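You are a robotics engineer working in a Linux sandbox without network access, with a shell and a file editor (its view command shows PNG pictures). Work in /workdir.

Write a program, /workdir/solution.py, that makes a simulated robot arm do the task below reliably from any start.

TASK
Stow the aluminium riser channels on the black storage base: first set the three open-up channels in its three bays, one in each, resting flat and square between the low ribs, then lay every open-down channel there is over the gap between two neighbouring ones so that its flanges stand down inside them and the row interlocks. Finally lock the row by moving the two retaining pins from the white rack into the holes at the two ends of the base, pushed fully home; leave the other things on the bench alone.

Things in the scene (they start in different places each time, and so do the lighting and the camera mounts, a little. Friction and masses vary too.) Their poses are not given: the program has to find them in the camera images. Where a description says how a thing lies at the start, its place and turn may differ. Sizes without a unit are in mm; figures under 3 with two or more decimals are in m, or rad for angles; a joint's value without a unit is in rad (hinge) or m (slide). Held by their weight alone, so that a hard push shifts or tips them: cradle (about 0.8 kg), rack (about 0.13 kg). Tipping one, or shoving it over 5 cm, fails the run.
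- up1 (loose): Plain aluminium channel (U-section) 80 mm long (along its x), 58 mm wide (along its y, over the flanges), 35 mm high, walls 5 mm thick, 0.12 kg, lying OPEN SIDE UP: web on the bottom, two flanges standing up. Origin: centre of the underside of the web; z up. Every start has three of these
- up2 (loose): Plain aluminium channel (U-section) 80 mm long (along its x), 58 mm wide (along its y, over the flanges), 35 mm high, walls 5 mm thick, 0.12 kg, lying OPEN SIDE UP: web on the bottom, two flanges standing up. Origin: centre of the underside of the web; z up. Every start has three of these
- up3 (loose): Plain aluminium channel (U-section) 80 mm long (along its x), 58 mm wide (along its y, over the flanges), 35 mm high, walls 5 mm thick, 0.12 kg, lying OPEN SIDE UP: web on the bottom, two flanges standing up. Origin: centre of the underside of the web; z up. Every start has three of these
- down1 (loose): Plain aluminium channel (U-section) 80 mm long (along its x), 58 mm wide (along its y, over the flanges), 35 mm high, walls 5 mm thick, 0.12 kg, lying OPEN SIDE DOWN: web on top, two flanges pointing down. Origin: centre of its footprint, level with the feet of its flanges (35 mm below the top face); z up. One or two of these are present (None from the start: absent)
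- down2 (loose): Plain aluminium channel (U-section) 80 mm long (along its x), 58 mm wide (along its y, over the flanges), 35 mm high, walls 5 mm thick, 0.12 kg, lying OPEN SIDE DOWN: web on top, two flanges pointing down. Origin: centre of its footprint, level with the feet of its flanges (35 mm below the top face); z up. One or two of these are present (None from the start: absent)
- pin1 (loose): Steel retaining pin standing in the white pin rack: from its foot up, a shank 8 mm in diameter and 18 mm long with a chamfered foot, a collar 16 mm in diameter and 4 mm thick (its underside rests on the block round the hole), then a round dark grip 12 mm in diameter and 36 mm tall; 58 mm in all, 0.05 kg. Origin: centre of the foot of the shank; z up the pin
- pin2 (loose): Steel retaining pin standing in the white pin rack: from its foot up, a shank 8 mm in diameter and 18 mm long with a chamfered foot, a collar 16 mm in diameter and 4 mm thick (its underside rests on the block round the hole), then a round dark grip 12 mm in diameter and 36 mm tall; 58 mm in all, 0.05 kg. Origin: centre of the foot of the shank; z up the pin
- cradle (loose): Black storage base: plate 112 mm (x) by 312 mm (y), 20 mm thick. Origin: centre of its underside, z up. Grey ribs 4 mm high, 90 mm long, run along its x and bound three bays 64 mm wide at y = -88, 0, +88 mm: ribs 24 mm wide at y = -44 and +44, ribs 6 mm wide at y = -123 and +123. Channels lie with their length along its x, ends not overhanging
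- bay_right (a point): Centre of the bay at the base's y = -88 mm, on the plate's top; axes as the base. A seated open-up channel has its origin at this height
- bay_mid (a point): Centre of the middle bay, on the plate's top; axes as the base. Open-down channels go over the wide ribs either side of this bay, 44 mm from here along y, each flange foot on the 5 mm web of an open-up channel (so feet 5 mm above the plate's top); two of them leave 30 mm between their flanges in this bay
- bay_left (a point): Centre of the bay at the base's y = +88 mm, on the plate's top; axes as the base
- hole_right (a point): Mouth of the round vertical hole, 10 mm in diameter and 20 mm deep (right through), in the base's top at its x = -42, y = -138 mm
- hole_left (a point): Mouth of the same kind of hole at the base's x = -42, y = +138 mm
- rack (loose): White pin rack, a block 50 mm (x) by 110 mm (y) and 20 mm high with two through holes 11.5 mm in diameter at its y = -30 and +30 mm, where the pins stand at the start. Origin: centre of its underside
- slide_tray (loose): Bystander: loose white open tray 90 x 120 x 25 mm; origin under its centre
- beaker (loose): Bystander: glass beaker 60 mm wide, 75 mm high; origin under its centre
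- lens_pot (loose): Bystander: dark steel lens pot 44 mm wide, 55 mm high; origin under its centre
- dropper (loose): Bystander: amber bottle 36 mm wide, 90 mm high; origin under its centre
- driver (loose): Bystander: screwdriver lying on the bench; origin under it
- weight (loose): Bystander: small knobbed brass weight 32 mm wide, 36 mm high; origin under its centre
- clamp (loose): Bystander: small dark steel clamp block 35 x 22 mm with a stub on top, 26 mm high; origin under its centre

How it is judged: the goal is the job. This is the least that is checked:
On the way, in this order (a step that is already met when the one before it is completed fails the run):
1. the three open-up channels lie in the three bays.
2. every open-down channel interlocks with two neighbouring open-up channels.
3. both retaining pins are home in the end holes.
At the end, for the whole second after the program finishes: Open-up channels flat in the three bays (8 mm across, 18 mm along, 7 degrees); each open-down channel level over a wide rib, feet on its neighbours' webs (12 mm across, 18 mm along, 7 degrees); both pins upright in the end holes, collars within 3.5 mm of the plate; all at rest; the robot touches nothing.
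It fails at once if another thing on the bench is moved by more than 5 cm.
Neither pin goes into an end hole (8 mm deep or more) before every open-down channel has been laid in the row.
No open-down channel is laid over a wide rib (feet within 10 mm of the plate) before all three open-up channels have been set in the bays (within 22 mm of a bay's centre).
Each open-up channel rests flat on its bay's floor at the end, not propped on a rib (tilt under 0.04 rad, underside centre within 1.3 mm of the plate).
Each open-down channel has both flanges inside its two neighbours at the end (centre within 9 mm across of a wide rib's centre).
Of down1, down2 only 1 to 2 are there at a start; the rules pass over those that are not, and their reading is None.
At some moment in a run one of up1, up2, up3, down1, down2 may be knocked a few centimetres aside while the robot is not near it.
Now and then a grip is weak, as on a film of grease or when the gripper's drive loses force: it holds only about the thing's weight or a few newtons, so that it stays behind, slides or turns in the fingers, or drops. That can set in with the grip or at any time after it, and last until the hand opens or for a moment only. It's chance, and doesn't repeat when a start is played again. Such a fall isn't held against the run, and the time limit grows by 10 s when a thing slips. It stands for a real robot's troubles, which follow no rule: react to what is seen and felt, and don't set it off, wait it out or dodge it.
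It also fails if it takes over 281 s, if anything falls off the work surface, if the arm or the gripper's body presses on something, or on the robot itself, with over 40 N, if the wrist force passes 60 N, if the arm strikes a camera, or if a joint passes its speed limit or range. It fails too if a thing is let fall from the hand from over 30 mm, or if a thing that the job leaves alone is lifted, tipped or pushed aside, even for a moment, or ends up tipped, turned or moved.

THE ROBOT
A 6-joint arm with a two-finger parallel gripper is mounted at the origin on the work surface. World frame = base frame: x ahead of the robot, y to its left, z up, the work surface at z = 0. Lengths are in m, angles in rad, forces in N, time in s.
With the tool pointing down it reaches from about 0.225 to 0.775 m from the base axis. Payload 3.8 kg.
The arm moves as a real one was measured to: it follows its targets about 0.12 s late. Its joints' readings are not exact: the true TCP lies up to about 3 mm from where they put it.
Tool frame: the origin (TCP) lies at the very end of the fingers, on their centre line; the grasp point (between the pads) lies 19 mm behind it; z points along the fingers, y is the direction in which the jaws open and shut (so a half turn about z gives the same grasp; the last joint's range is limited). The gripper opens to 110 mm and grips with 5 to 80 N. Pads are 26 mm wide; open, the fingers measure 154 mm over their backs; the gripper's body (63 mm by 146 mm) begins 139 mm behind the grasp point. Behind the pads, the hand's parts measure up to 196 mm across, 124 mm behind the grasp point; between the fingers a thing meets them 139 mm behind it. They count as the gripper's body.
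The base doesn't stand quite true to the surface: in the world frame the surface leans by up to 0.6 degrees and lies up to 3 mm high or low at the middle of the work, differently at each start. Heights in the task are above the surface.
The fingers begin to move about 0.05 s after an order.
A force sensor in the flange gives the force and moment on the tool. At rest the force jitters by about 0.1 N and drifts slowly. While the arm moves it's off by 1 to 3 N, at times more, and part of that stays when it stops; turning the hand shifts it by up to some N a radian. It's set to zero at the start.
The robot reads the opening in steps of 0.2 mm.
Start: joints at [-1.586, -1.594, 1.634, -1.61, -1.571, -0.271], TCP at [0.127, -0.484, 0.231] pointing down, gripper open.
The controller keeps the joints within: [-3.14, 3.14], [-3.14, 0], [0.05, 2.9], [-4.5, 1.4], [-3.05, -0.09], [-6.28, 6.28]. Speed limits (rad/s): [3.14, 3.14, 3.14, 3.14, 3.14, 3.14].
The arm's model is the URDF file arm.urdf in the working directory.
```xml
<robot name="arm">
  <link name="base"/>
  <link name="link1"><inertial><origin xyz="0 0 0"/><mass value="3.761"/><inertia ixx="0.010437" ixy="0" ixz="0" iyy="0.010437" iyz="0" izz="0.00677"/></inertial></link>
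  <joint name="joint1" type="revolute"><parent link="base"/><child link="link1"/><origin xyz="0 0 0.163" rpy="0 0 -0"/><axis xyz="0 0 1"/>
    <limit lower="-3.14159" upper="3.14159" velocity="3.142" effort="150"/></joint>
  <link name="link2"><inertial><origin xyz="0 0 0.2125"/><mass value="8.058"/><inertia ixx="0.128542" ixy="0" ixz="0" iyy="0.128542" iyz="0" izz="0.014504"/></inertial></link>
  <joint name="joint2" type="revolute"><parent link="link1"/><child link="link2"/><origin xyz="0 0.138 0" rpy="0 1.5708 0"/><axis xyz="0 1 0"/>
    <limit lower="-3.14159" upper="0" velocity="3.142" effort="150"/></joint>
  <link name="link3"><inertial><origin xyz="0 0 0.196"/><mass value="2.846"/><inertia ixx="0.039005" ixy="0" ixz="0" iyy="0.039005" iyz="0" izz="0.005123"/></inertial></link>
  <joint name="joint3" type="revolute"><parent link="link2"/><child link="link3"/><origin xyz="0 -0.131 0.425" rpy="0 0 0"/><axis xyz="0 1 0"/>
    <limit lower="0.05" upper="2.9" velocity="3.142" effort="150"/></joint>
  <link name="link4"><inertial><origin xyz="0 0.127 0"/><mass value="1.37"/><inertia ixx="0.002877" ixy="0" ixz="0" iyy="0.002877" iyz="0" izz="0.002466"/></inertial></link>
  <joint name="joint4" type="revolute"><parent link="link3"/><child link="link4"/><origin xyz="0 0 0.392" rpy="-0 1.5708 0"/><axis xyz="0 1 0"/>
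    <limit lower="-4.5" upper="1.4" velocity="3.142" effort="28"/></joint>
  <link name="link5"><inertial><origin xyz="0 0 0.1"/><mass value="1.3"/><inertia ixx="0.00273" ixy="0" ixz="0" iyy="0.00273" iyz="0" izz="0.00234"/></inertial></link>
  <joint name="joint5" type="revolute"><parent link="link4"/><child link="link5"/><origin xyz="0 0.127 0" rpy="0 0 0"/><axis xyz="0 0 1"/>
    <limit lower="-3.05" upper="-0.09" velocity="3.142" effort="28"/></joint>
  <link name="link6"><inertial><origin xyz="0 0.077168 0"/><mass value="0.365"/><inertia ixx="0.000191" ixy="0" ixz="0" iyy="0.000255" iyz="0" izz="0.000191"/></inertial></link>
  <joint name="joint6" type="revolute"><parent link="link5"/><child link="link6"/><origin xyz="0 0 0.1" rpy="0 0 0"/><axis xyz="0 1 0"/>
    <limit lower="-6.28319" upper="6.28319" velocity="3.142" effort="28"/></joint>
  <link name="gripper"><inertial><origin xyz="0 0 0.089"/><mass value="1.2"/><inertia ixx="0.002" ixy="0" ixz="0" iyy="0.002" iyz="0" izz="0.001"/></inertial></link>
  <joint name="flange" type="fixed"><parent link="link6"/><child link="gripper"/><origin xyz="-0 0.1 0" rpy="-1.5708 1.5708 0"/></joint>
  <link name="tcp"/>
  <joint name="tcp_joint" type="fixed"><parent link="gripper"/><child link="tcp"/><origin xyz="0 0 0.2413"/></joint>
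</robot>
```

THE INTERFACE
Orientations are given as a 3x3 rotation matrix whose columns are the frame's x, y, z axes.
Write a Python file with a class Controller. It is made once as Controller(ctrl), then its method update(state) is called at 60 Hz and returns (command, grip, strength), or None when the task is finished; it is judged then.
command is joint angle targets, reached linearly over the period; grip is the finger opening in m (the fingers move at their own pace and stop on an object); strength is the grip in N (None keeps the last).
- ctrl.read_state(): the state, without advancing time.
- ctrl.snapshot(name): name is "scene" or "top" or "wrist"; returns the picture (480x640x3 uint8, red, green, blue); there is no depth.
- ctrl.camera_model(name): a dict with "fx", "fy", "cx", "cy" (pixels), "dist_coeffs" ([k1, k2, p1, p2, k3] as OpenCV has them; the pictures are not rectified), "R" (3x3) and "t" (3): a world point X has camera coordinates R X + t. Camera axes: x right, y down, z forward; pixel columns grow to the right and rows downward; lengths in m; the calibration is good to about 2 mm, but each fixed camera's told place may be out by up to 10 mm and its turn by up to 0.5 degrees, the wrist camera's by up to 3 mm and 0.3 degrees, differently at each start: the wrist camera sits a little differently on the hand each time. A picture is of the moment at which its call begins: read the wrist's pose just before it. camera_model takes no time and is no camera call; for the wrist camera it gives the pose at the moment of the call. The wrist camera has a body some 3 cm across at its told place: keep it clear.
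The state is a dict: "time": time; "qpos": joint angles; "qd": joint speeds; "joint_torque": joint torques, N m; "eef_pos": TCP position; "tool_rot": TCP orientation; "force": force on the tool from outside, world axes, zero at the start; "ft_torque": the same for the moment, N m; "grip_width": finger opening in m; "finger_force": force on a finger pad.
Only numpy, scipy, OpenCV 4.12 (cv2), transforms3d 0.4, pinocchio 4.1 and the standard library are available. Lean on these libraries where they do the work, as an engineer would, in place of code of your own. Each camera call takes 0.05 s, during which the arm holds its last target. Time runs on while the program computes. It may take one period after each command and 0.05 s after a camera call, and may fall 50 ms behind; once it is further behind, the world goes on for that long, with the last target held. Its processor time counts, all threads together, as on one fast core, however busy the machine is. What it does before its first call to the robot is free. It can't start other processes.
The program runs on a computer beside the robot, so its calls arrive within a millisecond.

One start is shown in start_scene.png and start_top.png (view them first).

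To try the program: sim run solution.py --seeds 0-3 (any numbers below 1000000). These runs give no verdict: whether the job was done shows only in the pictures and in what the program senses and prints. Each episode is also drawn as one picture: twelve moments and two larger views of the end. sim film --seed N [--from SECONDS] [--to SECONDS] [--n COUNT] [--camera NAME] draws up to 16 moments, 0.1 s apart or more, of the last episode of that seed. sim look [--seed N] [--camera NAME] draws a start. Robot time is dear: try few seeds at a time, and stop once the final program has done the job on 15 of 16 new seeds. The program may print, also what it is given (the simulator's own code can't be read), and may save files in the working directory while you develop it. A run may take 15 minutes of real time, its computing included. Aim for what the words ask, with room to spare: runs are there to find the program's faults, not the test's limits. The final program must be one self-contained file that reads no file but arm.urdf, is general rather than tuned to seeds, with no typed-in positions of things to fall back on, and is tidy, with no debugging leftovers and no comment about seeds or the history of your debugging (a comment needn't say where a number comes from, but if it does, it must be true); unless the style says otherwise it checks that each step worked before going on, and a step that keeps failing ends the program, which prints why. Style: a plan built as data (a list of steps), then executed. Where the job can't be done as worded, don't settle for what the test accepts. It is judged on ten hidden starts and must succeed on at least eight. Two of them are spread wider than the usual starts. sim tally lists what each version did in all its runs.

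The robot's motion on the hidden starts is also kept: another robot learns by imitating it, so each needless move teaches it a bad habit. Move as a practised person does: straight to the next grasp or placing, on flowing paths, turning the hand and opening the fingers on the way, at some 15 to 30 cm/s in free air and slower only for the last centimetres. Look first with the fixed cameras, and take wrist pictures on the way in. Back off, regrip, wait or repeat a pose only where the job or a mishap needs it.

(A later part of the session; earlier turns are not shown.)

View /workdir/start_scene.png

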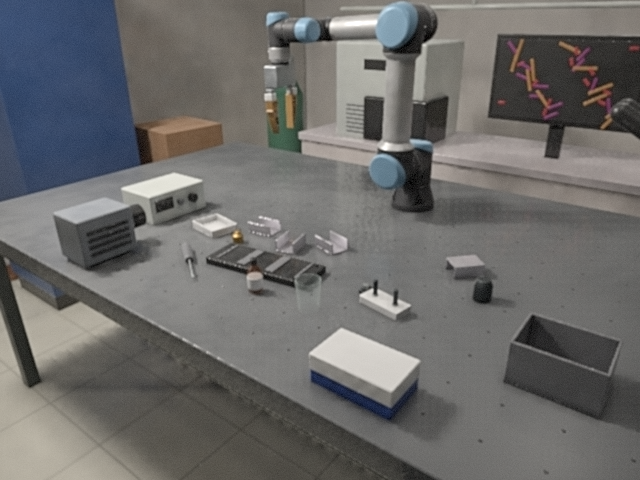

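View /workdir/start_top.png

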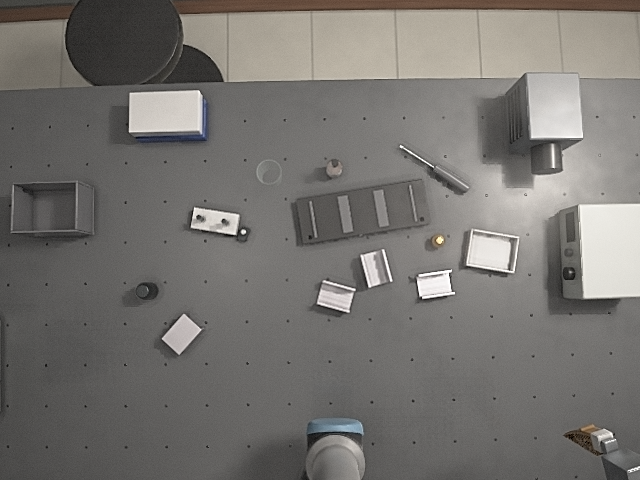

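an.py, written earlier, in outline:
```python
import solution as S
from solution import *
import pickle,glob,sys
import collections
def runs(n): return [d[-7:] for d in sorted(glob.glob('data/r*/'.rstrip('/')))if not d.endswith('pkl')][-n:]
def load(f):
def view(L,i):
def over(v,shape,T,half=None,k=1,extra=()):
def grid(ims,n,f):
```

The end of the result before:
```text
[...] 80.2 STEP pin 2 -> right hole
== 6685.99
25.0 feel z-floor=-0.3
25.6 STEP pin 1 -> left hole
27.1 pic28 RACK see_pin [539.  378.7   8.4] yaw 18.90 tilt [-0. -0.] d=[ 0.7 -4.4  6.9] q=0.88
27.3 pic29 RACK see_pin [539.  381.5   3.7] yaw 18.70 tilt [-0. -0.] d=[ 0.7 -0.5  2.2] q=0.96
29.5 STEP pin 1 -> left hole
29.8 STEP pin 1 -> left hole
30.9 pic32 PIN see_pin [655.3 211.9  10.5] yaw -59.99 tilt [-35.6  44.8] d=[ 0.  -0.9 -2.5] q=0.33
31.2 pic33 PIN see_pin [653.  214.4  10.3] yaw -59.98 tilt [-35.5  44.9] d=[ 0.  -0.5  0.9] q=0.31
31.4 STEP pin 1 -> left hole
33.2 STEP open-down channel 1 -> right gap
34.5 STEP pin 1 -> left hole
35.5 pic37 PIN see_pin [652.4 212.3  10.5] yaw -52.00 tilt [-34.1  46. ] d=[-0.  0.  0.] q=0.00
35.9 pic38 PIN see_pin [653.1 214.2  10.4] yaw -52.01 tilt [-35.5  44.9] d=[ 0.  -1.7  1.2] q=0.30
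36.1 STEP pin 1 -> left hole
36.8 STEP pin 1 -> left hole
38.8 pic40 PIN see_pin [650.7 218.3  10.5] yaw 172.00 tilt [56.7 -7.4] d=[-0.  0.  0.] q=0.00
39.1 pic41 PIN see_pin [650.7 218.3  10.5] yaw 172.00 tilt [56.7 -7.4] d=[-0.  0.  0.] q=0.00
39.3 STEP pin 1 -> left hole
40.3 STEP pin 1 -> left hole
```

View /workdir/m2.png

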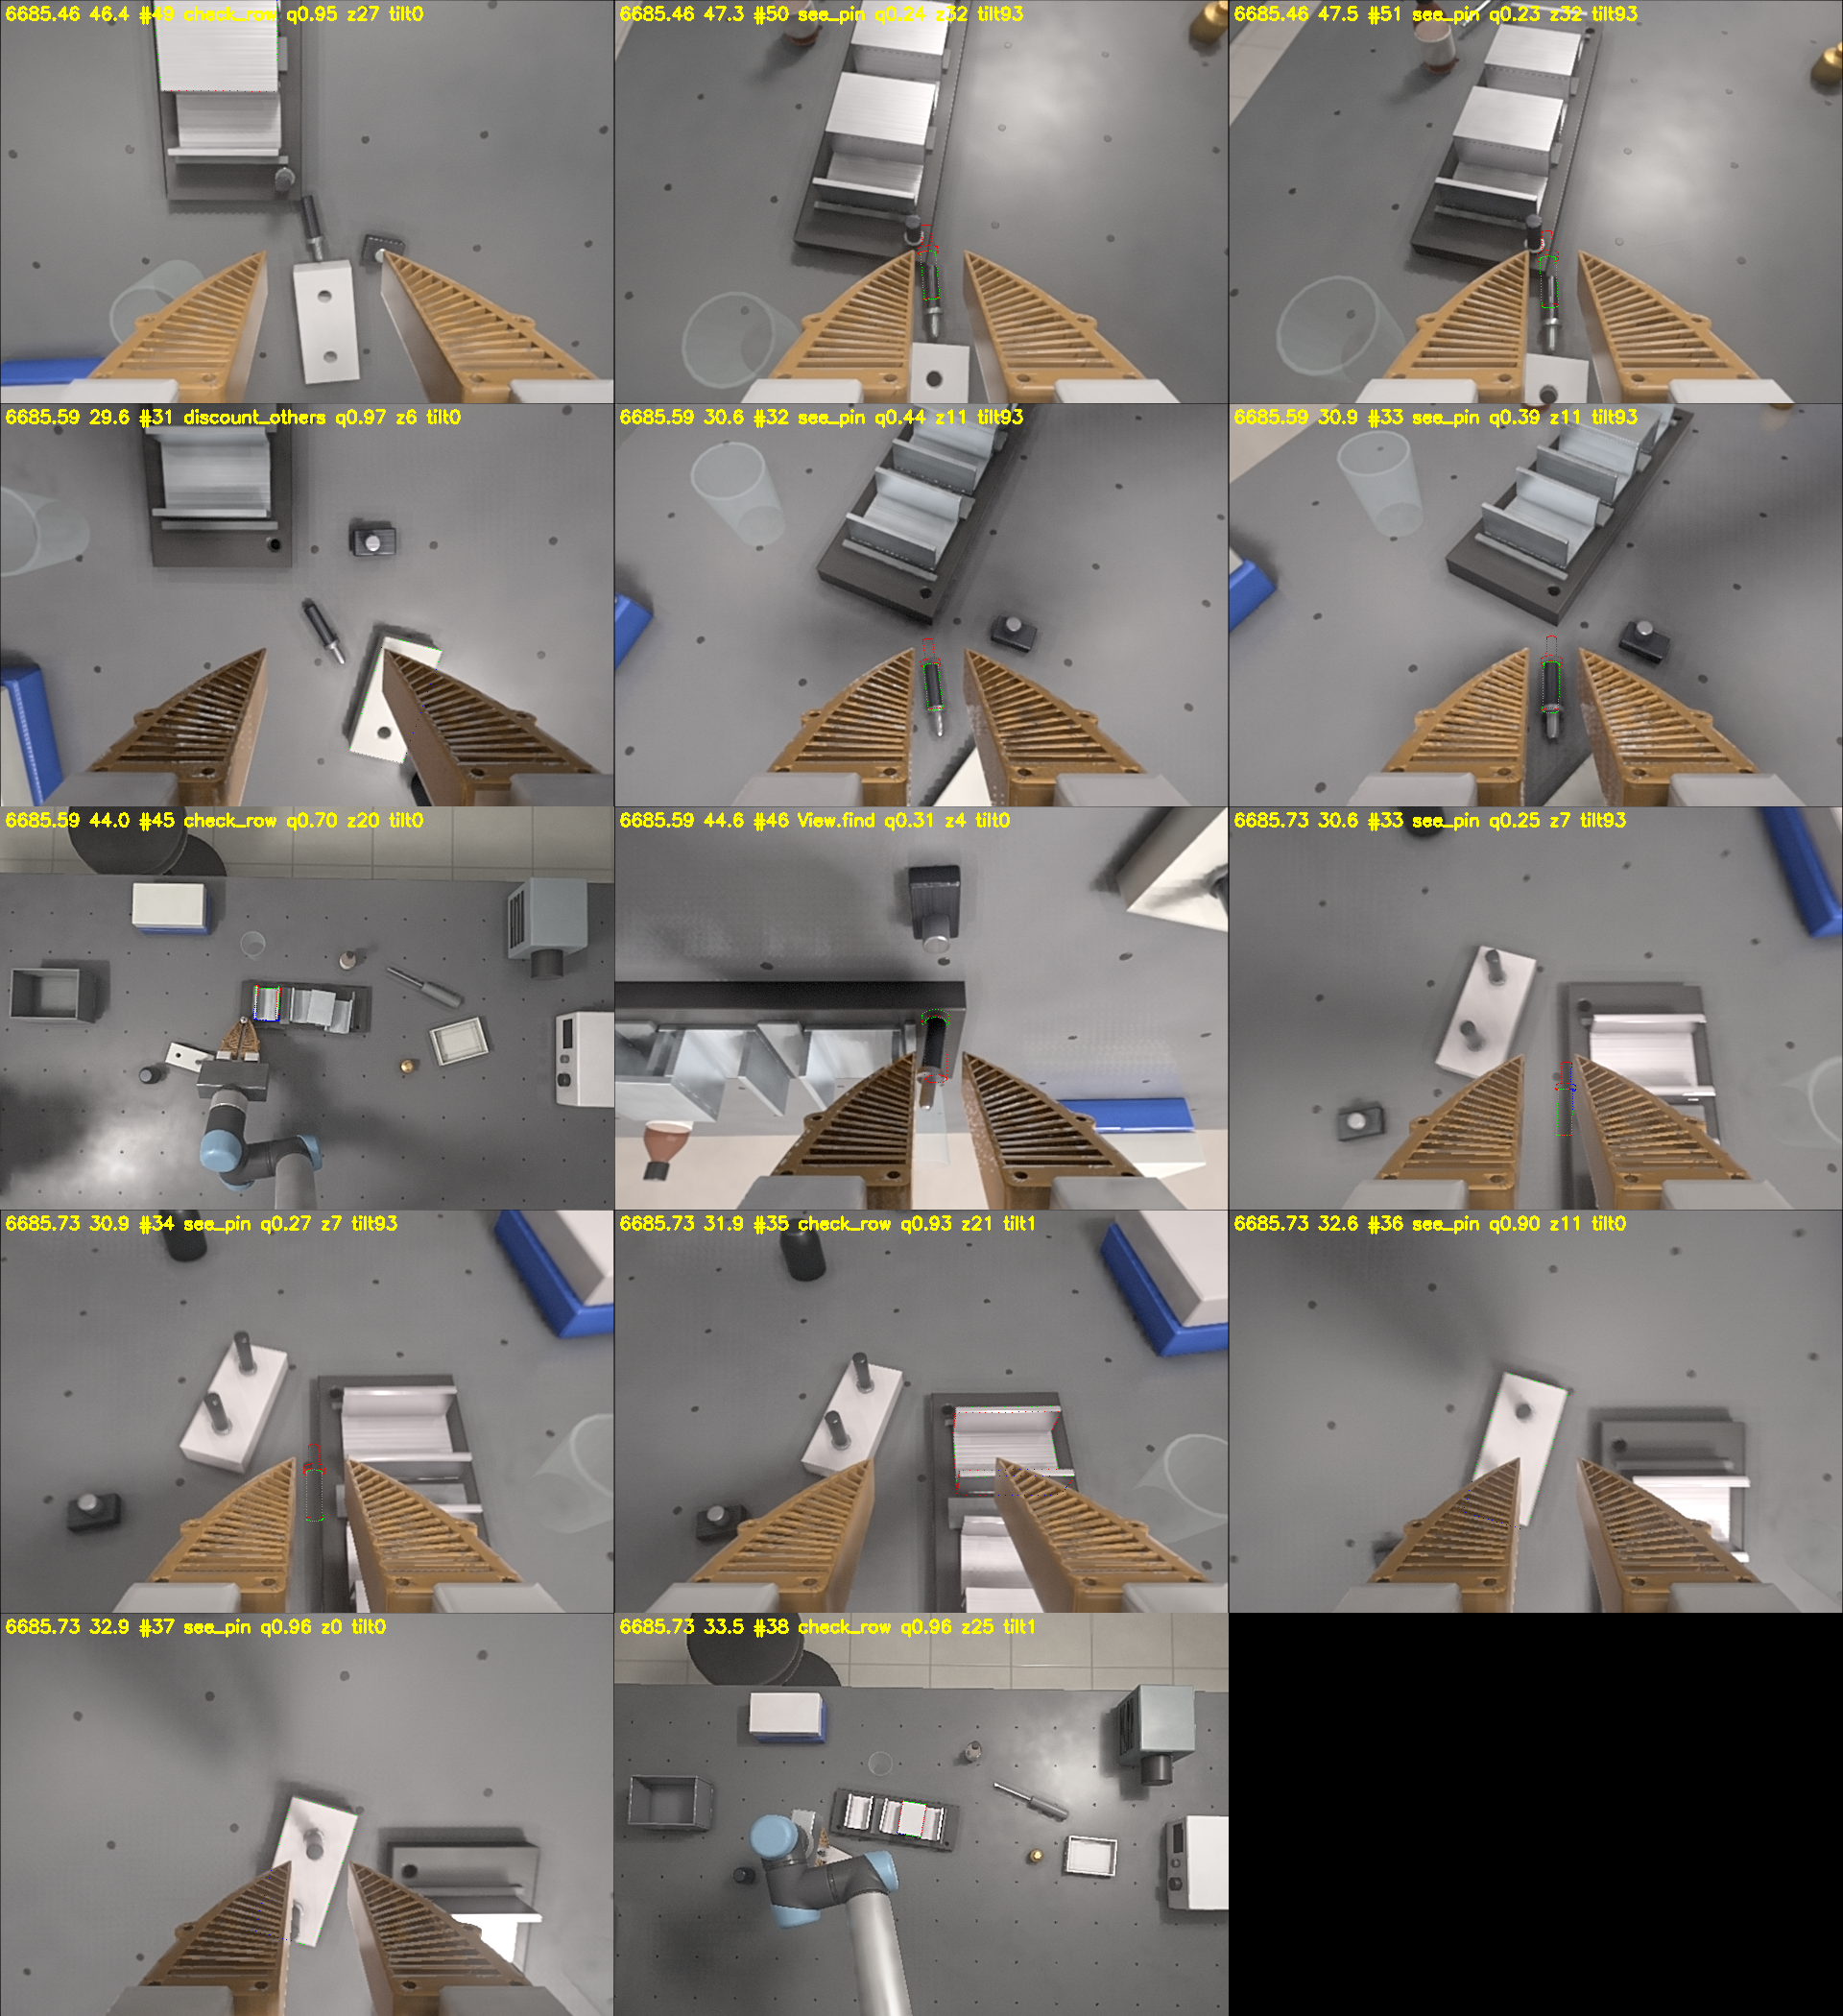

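```bash
cd /workdir && cat > t9.py <<'E'
from an import *
ims=[]
for f in ['6685.46','6685.59','6685.73','6685.99']:
    L=load(f);n=0
    for i,p in enumerate(L['pics']):
        F=[x for x in L['fits'] if x[0]==i and x[1]=='PIN' and 'match' in x[2]]
        if F and n<5:
            n+=1;v=view(L,i);_,_,c,A,B,q=max(F,key=lambda x:x[5]);im=over(v,PIN,B).copy()
            cv2.putText(im,'%s %.1f #%d q%.2f z%.0f'%(f,p['t'],i,q,B[2,3]*1e3),(5,20),0,.6,(0,255,255),2);ims.append(cv2.resize(im,(512,384),interpolation=cv2.INTER_AREA))
grid(ims,4,'m0.png')
E
python t9.py; python an.py 6685.73 25 30 | cut -c1-150 | grep -v BASE\ see
```

View /workdir/m0.png

```text
25.7 pic28 RACK see_pin [551.9 262.8   4.4] yaw 156.07 tilt [-0. -0.] d=[-0.7 -0.6  5. ] q=0.71
25.7 pic28 PIN_IN_RACK View.find [562.4 289.6   1.4] yaw 156.07 tilt [-0. -0.] d=[-0.4 -0.1  0. ] q=0.35
25.9 pic29 RACK see_pin [551.5 262.1   0.9] yaw 156.61 tilt [-0. -0.] d=[-0.1 -0.4  1.5] q=0.95
25.9 pic29 PIN_IN_RACK View.find [563.1 289.1   1.4] yaw 156.61 tilt [ 0. -0.] d=[0.2 0.2 0. ] q=0.67
26.5 pic30 INTERLOCKED check_row [648.4  70.3  25.2] yaw -8.02 tilt [-0.2 -0.6] d=[ 0.4 -0.6  0. ] q=0.93
26.5 pic30 OPEN_UP check_row [642.   26.8  19.8] yaw -8.02 tilt [-0.2 -0.6] d=[ 0.1 -0.7  0. ] q=0.72
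26.5 pic30 OPEN_UP check_row [666.3 201.1  21.6] yaw -8.02 tilt [-0.2 -0.6] d=[-0.2 -0.7  0. ] q=0.92
26.5 pic30 OPEN_UP check_row [653.9 114.5  20.7] yaw -8.02 tilt [-0.2 -0.6] d=[-0.4 -0.2 -0. ] q=0.50
27.3 feel z-floor=-0.3
28.7 STEP pin 1 -> left hole
29.0 pic31 PIN_IN_RACK View.find [562.1 288.3   1.4] yaw 156.61 tilt [-0. -0.] d=[-0.1 -0.3  0. ] q=0.50
29.0 pic31 PIN_IN_BASE View.find [587.4 -27.7   0.2] yaw -6.71 tilt [-0.1 -0.3] d=[-0.  0.  0.] q=0.00
29.0 pic31 PIN_IN_BASE View.find [631.7 256.3   1.2] yaw -6.74 tilt [-0.1 -0.7] d=[-0.5  0.3 -0. ] q=0.27
29.0 pic31 BASE discount_others [657.7 112.8  -2.7] yaw -6.77 tilt [-0.  -0.7] d=[ 0.1 -0.1 -0.3] q=0.68
29.0 pic31 RACK discount_others [551.7 261.2  -0.6] yaw 156.66 tilt [-0. -0.] d=[-0.4  0.3  0.1] q=0.94
29.0 pic31 TRAY discount_others [ 569.4 -379.7   -0.6] yaw -4.70 tilt [-0. -0.] d=[-0.  0.  0.] q=0.00
29.0 pic31 OPEN_UP discount_others [658.4 113.7  17.4] yaw -6.01 tilt [-0.1 -0.7] d=[ 0.7  1.  -0.2] q=0.80
29.0 pic31 OPEN_UP discount_others [668.  200.1  18.6] yaw -6.74 tilt [-0.1 -0.7] d=[-0.  0.  0.] q=0.00
29.0 pic31 OPEN_UP discount_others [647.3  25.3  16.5] yaw -6.74 tilt [-0.1 -0.7] d=[-0. -0. -0.] q=0.00
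29.0 pic31 OPEN_DOWN discount_others [652.5  69.   22.1] yaw -6.74 tilt [-0.1 -0.7] d=[ 0. -0.  0.] q=0.00
29.0 pic31 PIN View.match.<genexpr> [607.8 223.2  29.8] yaw 83.99 tilt [ -7.4 -56.7] d=[-0.1  0.5  1.7] q=0.56
29.0 pic31 PIN View.match.<genexpr> [605.7 211.3  29.9] yaw 84.00 tilt [ -6.3 -56.9] d=[-0.2  0.3  1.6] q=0.60
29.0 pic31 PIN View.match.<genexpr> [611.  208.8   7.7] yaw 83.93 tilt [ -7.4 -56.7] d=[0.  1.7 2. ] q=0.36
29.0 pic31 PIN View.match.<genexpr> [552.1 332.1  29.8] yaw 100.00 tilt [ 10.  -56.3] d=[-0.   0.5  0.9] q=0.41
29.0 pic31 PIN View.match.<genexpr> [552.2 325.4   7.7] yaw 100.00 tilt [  9.5 -56.4] d=[0.  0.4 1.6] q=0.48
29.0 pic31 PIN View.match.<genexpr> [605.  195.7   7.8] yaw 84.08 tilt [ -2.8 -57.1] d=[-0.1 -2.3  1.5] q=0.38
29.7 pic32 PIN_IN_RACK View.find [561.5 288.6   1.4] yaw 156.61 tilt [ 0. -0.] d=[0.2 0.6 0. ] q=0.37
29.7 pic32 PIN_IN_BASE View.find [587.4 -27.7   0.2] yaw -6.71 tilt [-0.1 -0.3] d=[-0.  0.  0.] q=0.00
29.7 pic32 PIN_IN_BASE View.find [631.  254.5   0.2] yaw -6.76 tilt [-0.1 -0.6] d=[ 0.4 -0.1 -0. ] q=0.39
29.7 pic32 BASE discount_others [657.6 112.6  -3.2] yaw -6.76 tilt [-0.1 -0.6] d=[-0.  -0.   0.1] q=0.59
29.7 pic32 RACK discount_others [551.3 261.5   0.5] yaw 156.58 tilt [-0. -0.] d=[0.1 0.2 1.1] q=0.98
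29.7 pic32 TRAY discount_others [ 569.4 -379.7   -0.6] yaw -4.70 tilt [-0. -0.] d=[-0.  0.  0.] q=0.00
29.7 pic32 OPEN_UP discount_others [658.1 112.6  16.8] yaw -6.43 tilt [-0.1 -0.6] d=[0.5 0.2 0. ] q=0.95
29.7 pic32 OPEN_UP discount_others [668.7 200.3  19.7] yaw -6.41 tilt [-0.1 -0.6] d=[0.8 0.6 2. ] q=0.94
29.7 pic32 OPEN_UP discount_others [647.8  25.   15.8] yaw -5.29 tilt [-0.1 -0.6] d=[ 0.5 -0.   0. ] q=0.47
29.7 pic32 OPEN_DOWN discount_others [652.7  69.2  22.8] yaw -6.68 tilt [-0.1 -0.6] d=[0.3 0.6 1.5] q=0.82
29.7 pic32 PIN View.match.<genexpr> [544.4 333.6  29.3] yaw 108.00 tilt [ 19.3 -53.8] d=[ 0.  -1.4  0.9] q=0.44
29.7 pic32 PIN View.match.<genexpr> [536.6 269.1   7.4] yaw 92.02 tilt [ -1.1 -57.2] d=[ 0.   3.2 -2. ] q=0.49
29.7 pic32 PIN View.match.<genexpr> [547.5 331.    7.4] yaw 99.99 tilt [ 15.3 -55.1] d=[ 0.  -3.9 -0.7] q=0.43
29.7 pic32 PIN View.match.<genexpr> [536.9 276.9  29.4] yaw 92.01 tilt [  0.3 -57.2] d=[ 0.   1.5 -1.9] q=0.47
29.7 pic32 PIN View.match.<genexpr> [610.5 211.1   7.4] yaw 84.00 tilt [ -7.1 -56.8] d=[-0.   1.  -0.2] q=0.66
29.7 pic32 PIN View.match.<genexpr> [605.4 214.5  29.3] yaw 84.00 tilt [ -5.6 -56.9] d=[0.  0.  0.5] q=0.63
29.7 pic32 INTERLOCKED check_row [653.1  68.7  22. ] yaw -6.57 tilt [-0.5 -0.6] d=[0.7 0.1 0.8] q=0.93
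29.7 pic32 OPEN_UP check_row [647.8  24.8  16. ] yaw -5.05 tilt [-0.1 -0.6] d=[ 0.6 -0.2  0.2] q=0.00
29.7 pic32 OPEN_UP check_row [669.  199.8  18.9] yaw -6.44 tilt [-0.3 -0.2] d=[1.1 0.1 1.2] q=0.76
29.7 pic32 OPEN_UP check_row [658.1 112.9  16.6] yaw -6.71 tilt [-0.  -1.1] d=[ 0.5  0.5 -0.2] q=0.39
29.7 STEP pin 1 -> left hole
```

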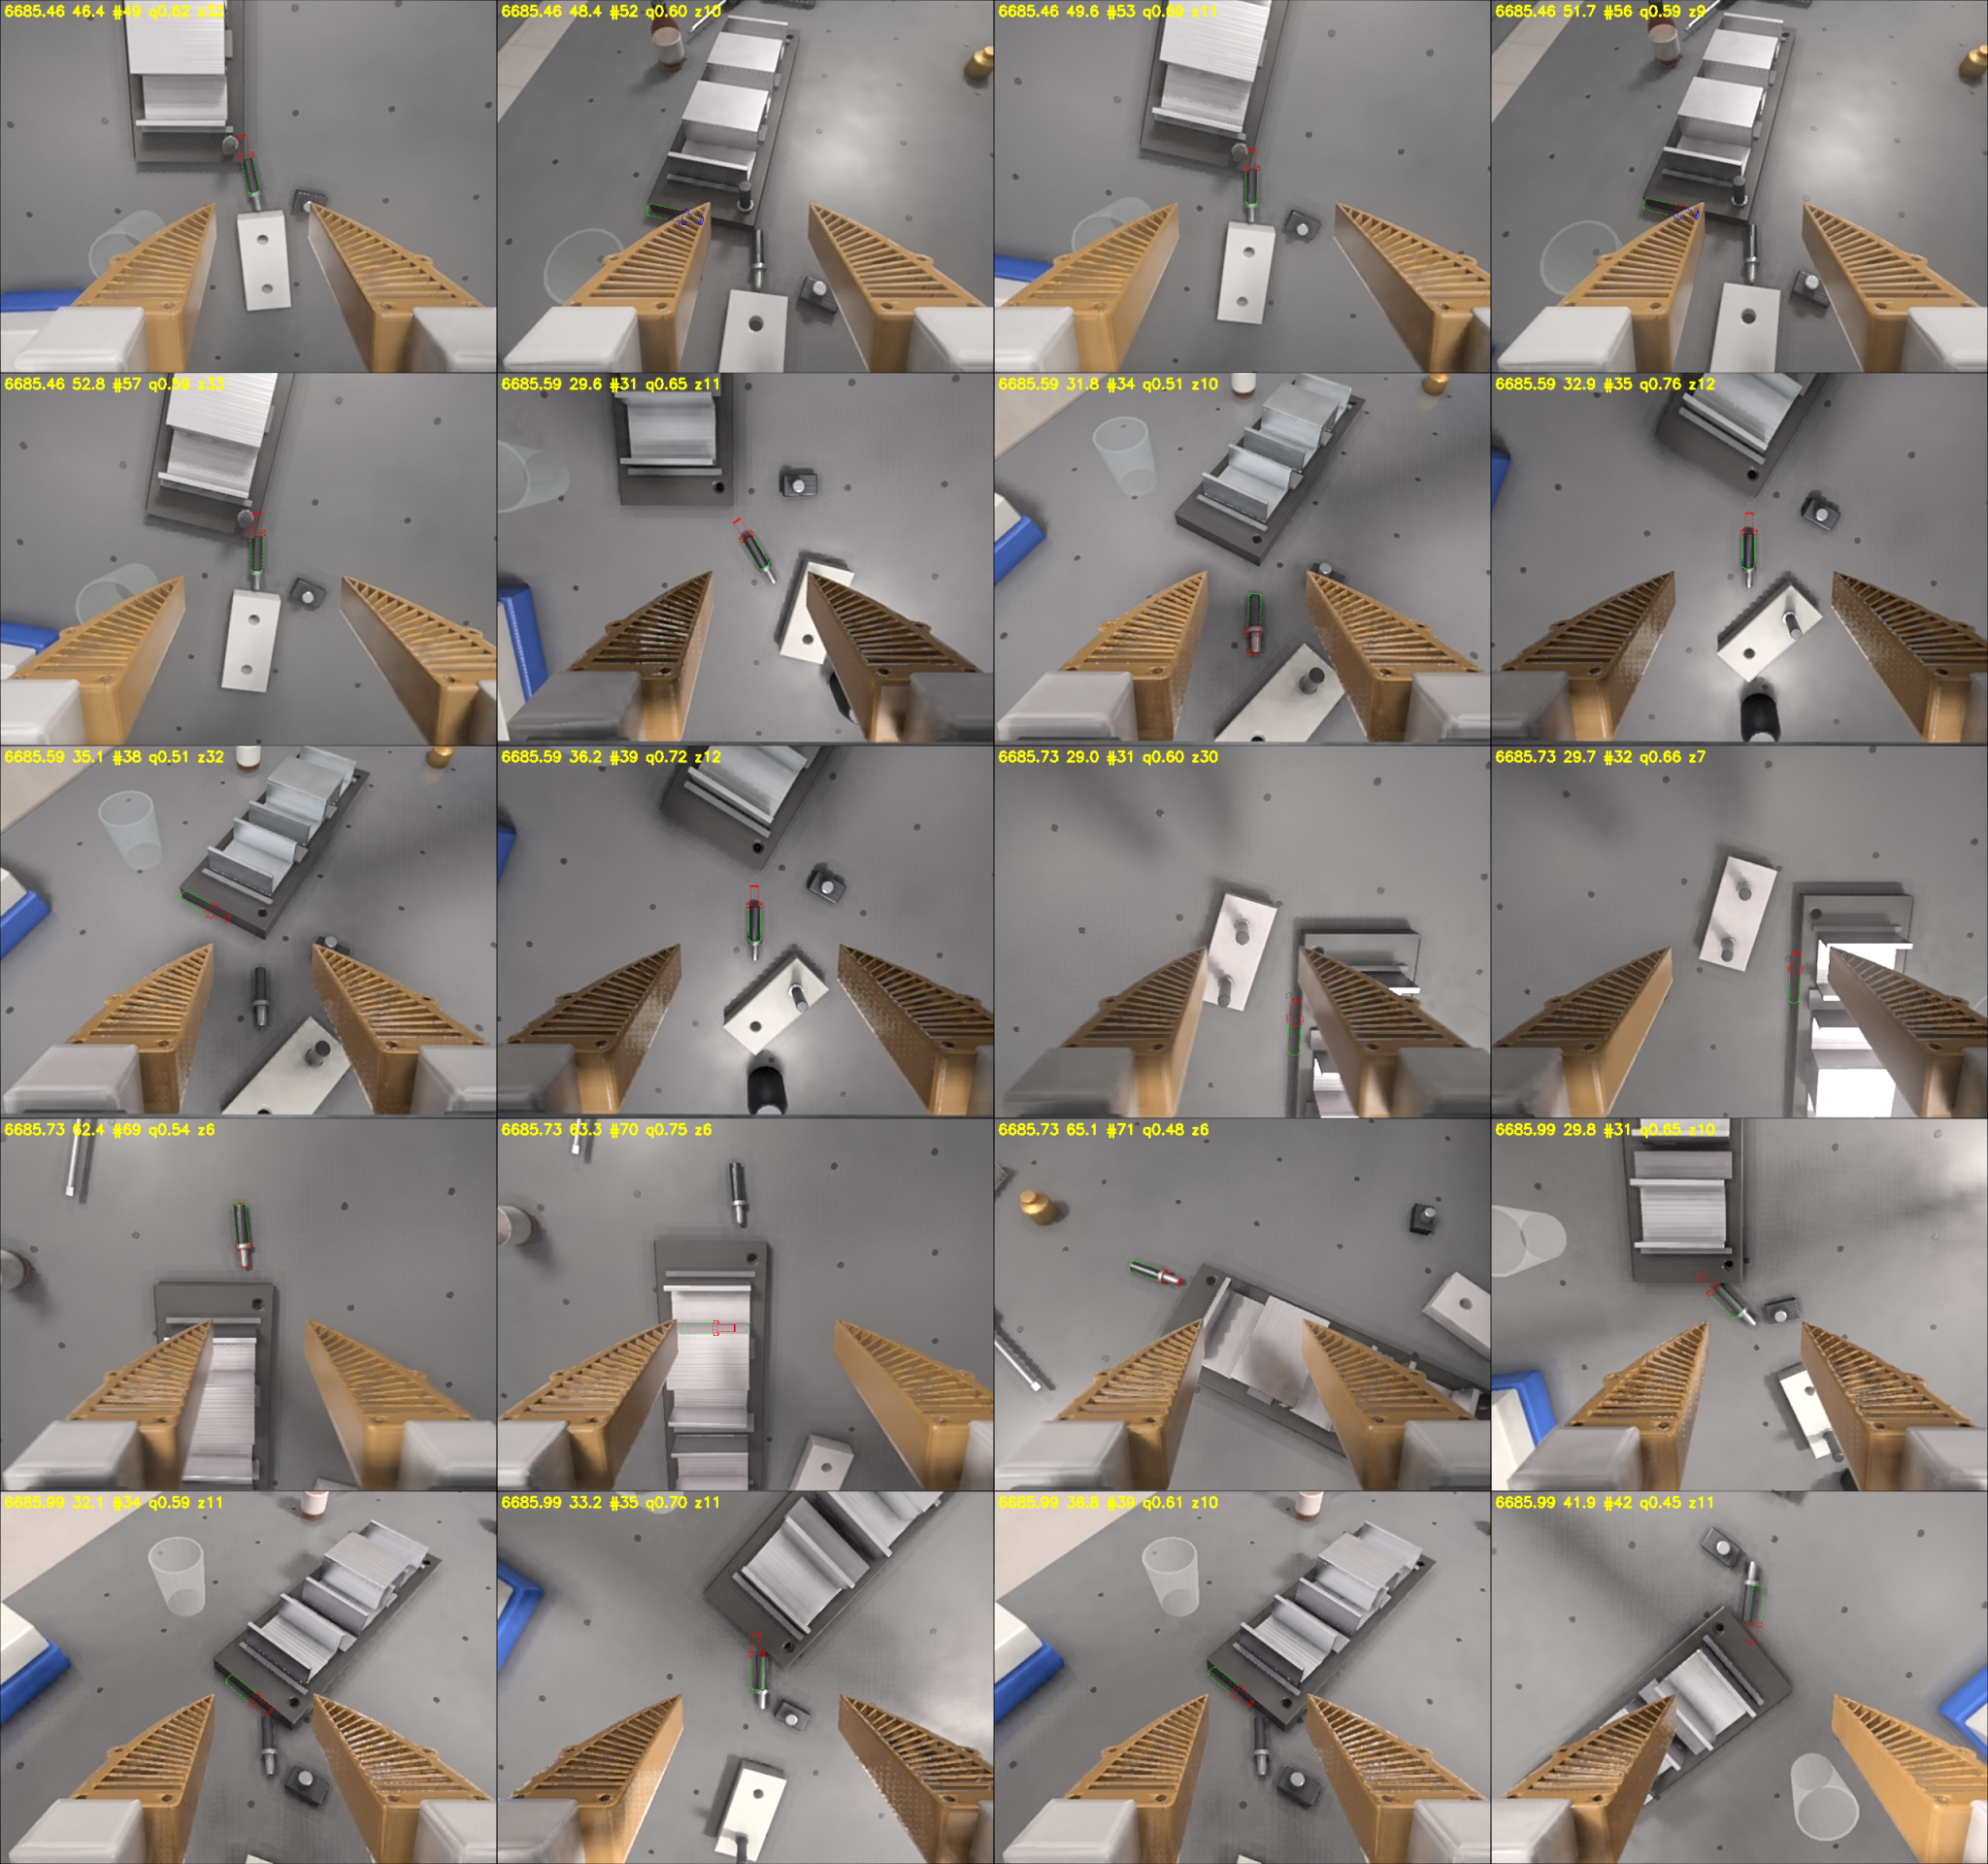

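```bash
cd /workdir && cat > t10.py <<'E'
from an import *
for f in runs(30):
    L=load(f)
    a=[(n,round(q,2)) for i,n,c,A,B,q in L['fits'] if n in('PIN_IN_RACK','PIN_IN_BASE','HOLE')][:10]
    print(f,' '.join('%s%.2f'%({'PIN_IN_RACK':'r','PIN_IN_BASE':'B','HOLE':'h'}[n],q) for n,q in a))
E
python t10.py
cat > t11.py <<'E'
from an import *
import time
def template(cell):
    x,y=np.meshgrid(np.arange(-36,36.01,cell),np.arange(-13,13.01,cell));x=x+29;y=abs(y)
    t=-1.0*((x>22)&(x<58)&(y<6))+0.8*((x>18)&(x<=22)&(y<6.5))+0.8*((x>1)&(x<=18)&(y<3))
    return cv2.GaussianBlur(t.astype(np.float32),(0,0),0.8/cell)
def lying(v,guesses,reach,cell):
    tp=template(cell*1e3);n=int(reach/cell);size=(tp.shape[1]+2*n,tp.shape[0]+2*n)
    g=np.log(v.grey+20);g=np.where(v.clear>0,g,np.median(g)).astype(np.float32)
    out=[]
    for T in guesses:
        P=np.array([[cell,0,-cell*(size[0]-1)/2],[0,cell,-cell*(size[1]-1)/2],[0,0,0],[0,0,1]])
        im=cv2.warpPerspective(g,v.K@(v.T@T)[:3]@P,size,flags=cv2.INTER_LINEAR|cv2.WARP_INVERSE_MAP,borderMode=cv2.BORDER_REPLICATE)
        im=im+0.02*(np.indices(im.shape).sum(0)%2*2-1).astype(np.float32)
        _,q,_,(i,j)=cv2.minMaxLoc(cv2.matchTemplate(im,tp,cv2.TM_CCOEFF_NORMED))
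        out.append((T@pose(((i-n)*cell,(j-n)*cell,0)),q))
    return out
ims=[]
for f in ['6685.46','6685.59','6685.73','6685.99']:
    L=load(f);n=0
    for i,p in enumerate(L['pics']):
        F=[x for x in L['fits'] if x[0]==i and x[1]=='PIN']
        if F and n<9 and not (f=='6685.73' and i<35 and i>32):
            n+=1;v=view(L,i);_,_,c,A,B,q=max(F,key=lambda x:x[5]);z=min(x[3][2,3] for x in F); z=z if z<.02 else z-.022
            t=time.time();o=lying(v,turned(pose((*B[:2,3],z-.001)),range(0,360,10)),0.12,0.0015)
            T,q0=best_of(o);second=max(q for U,q in o if apart(U,T)>.03)
            T,q=best_of(lying(v,turned(T,range(-8,9,2)),0.004,0.0005));t=time.time()-t
            im=over(v,PIN,T@pose((-0.029,0,0.001),0,np.pi/2+.056)).copy();print(f,i,T[:3,3]*1e3,'%.0f q %.2f %.2f second %.2f t %.2f'%(np.degrees(yaw_of(T)),q0,q,second,t))
            cv2.putText(im,'%s #%d q%.2f 2nd%.2f'%(f,i,q,second),(5,30),0,1,(0,255,255),2);ims.append(cv2.resize(im,(340,255),interpolation=cv2.INTER_AREA))
grid(ims,6,'m0.png')
E
python t11.py
```

View /workdir/m0.png

```text
6263.76 r0.58 r0.77 r0.53 r0.72 r0.65 r0.64 h0.62 h0.73 B0.81 r0.63
6263.82 r0.80 r0.74 h0.00 h0.83 B0.72 r0.74 r0.83 r0.70 r0.83 h0.00
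6263.88 r0.75 r0.73 h0.69 h0.74 B0.68 r0.78 r0.68 h0.58 h0.71 B0.80
6263.89 r0.82 r0.79 h0.00 h0.66 B0.76 r0.73 r0.73 h0.00 h0.64 B0.79
6685.46 r0.49 r0.55 r0.76 r0.66 r0.63 h0.52 h0.57 B0.75 r0.69 r0.56
6685.59 r0.63 r0.61 r0.14 B0.00 B0.40 r0.14 B0.43 B0.27 r0.15 B0.00
6685.73 r0.35 r0.67 r0.50 B0.00 B0.27 r0.37 B0.00 B0.39 r0.78 r0.46
6685.99 r0.65 r0.76 r0.13 B0.00 B0.37 r0.00 B0.32 B0.20 r0.11 B0.00
6685.46 49 [766.3 154.5   9. ] 178 q 0.72 0.73 second 0.69 t 0.19
6685.46 50 [761.5  41.3   9. ] 92 q 0.72 0.72 second 0.70 t 0.19
6685.46 51 [761.5 145.6   9. ] 178 q 0.73 0.74 second 0.69 t 0.17
6685.46 52 [740.3 146.    8.6] -2 q 0.72 0.74 second 0.72 t 0.18
6685.46 53 [765.2 153.8  10. ] 178 q 0.68 0.70 second 0.63 t 0.14
6685.46 54 [761.9  41.3   9.8] 92 q 0.72 0.72 second 0.70 t 0.19
6685.46 55 [760.8 145.4   9.8] 178 q 0.72 0.73 second 0.66 t 0.13
6685.46 56 [761.2 145.8   8.2] 180 q 0.76 0.77 second 0.66 t 0.12
6685.46 57 [765.5 154.    9.8] 180 q 0.68 0.70 second 0.64 t 0.13
6685.59 31 [607.6 250.5  10.5] 120 q 0.71 0.72 second 0.68 t 0.12
6685.59 32 [592.1 274.   10.2] -60 q 0.77 0.80 second 0.76 t 0.13
6685.59 33 [623.7 212.9  10.2] 0 q 0.76 0.77 second 0.72 t 0.13
6685.59 34 [623.7 212.8   9.3] -2 q 0.76 0.77 second 0.72 t 0.15
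6685.59 35 [573.8 369.7  10.9] -106 q 0.72 0.73 second 0.68 t 0.15
6685.59 36 [592.5 273.9  10.8] -58 q 0.80 0.81 second 0.74 t 0.22
6685.59 37 [623.5 213.2  10.8] 0 q 0.76 0.77 second 0.72 t 0.22
6685.59 38 [623.5 213.2   9.2] -2 q 0.76 0.78 second 0.70 t 0.17
6685.59 39 [608.1 250.   10.7] 120 q 0.71 0.72 second 0.71 t 0.16
6685.73 31 [560.2 272.8   6.8] 90 q 0.76 0.78 second 0.75 t 0.18
6685.73 32 [538.2 238.5   6.3] -98 q 0.74 0.76 second 0.68 t 0.22
6685.73 69 [ 601.6 -105.8    5. ] 90 q 0.64 0.64 second 0.62 t 0.20
6685.73 70 [707.7 128.5   4.9] 72 q 0.70 0.71 second 0.61 t 0.17
6685.73 71 [592.3  35.8   5.4] -96 q 0.62 0.63 second 0.62 t 0.18
6685.73 72 [578.5 -22.7   5.3] 80 q 0.65 0.67 second 0.61 t 0.17
6685.73 73 [715.8 113.1   4.9] 82 q 0.79 0.80 second 0.72 t 0.19
6685.73 74 [705.   51.8   5. ] -100 q 0.70 0.71 second 0.67 t 0.19
6685.73 75 [707.5  59.2   5. ] -104 q 0.71 0.71 second 0.68 t 0.19
6685.99 31 [561.2 249.7   9.5] 16 q 0.66 0.66 second 0.58 t 0.14
6685.99 32 [616.4 221.9   9.4] -4 q 0.74 0.76 second 0.67 t 0.16
6685.99 33 [628.2 220.3   9.4] -8 q 0.72 0.73 second 0.70 t 0.14
6685.99 34 [611.5 222.2  10.1] -8 q 0.72 0.73 second 0.70 t 0.19
6685.99 35 [680.   78.3   9.5] 168 q 0.68 0.74 second 0.62 t 0.16
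6685.99 37 [679.3 214.7   9.5] -8 q 0.70 0.72 second 0.66 t 0.18
6685.99 38 [627.2 220.3   9.5] -8 q 0.72 0.74 second 0.69 t 0.15
6685.99 39 [712.1 209.9   9.5] 174 q 0.70 0.72 second 0.69 t 0.16
6685.99 40 [581.1 170.    9.5] 120 q 0.00 0.00 second 0.00 t 0.15
```

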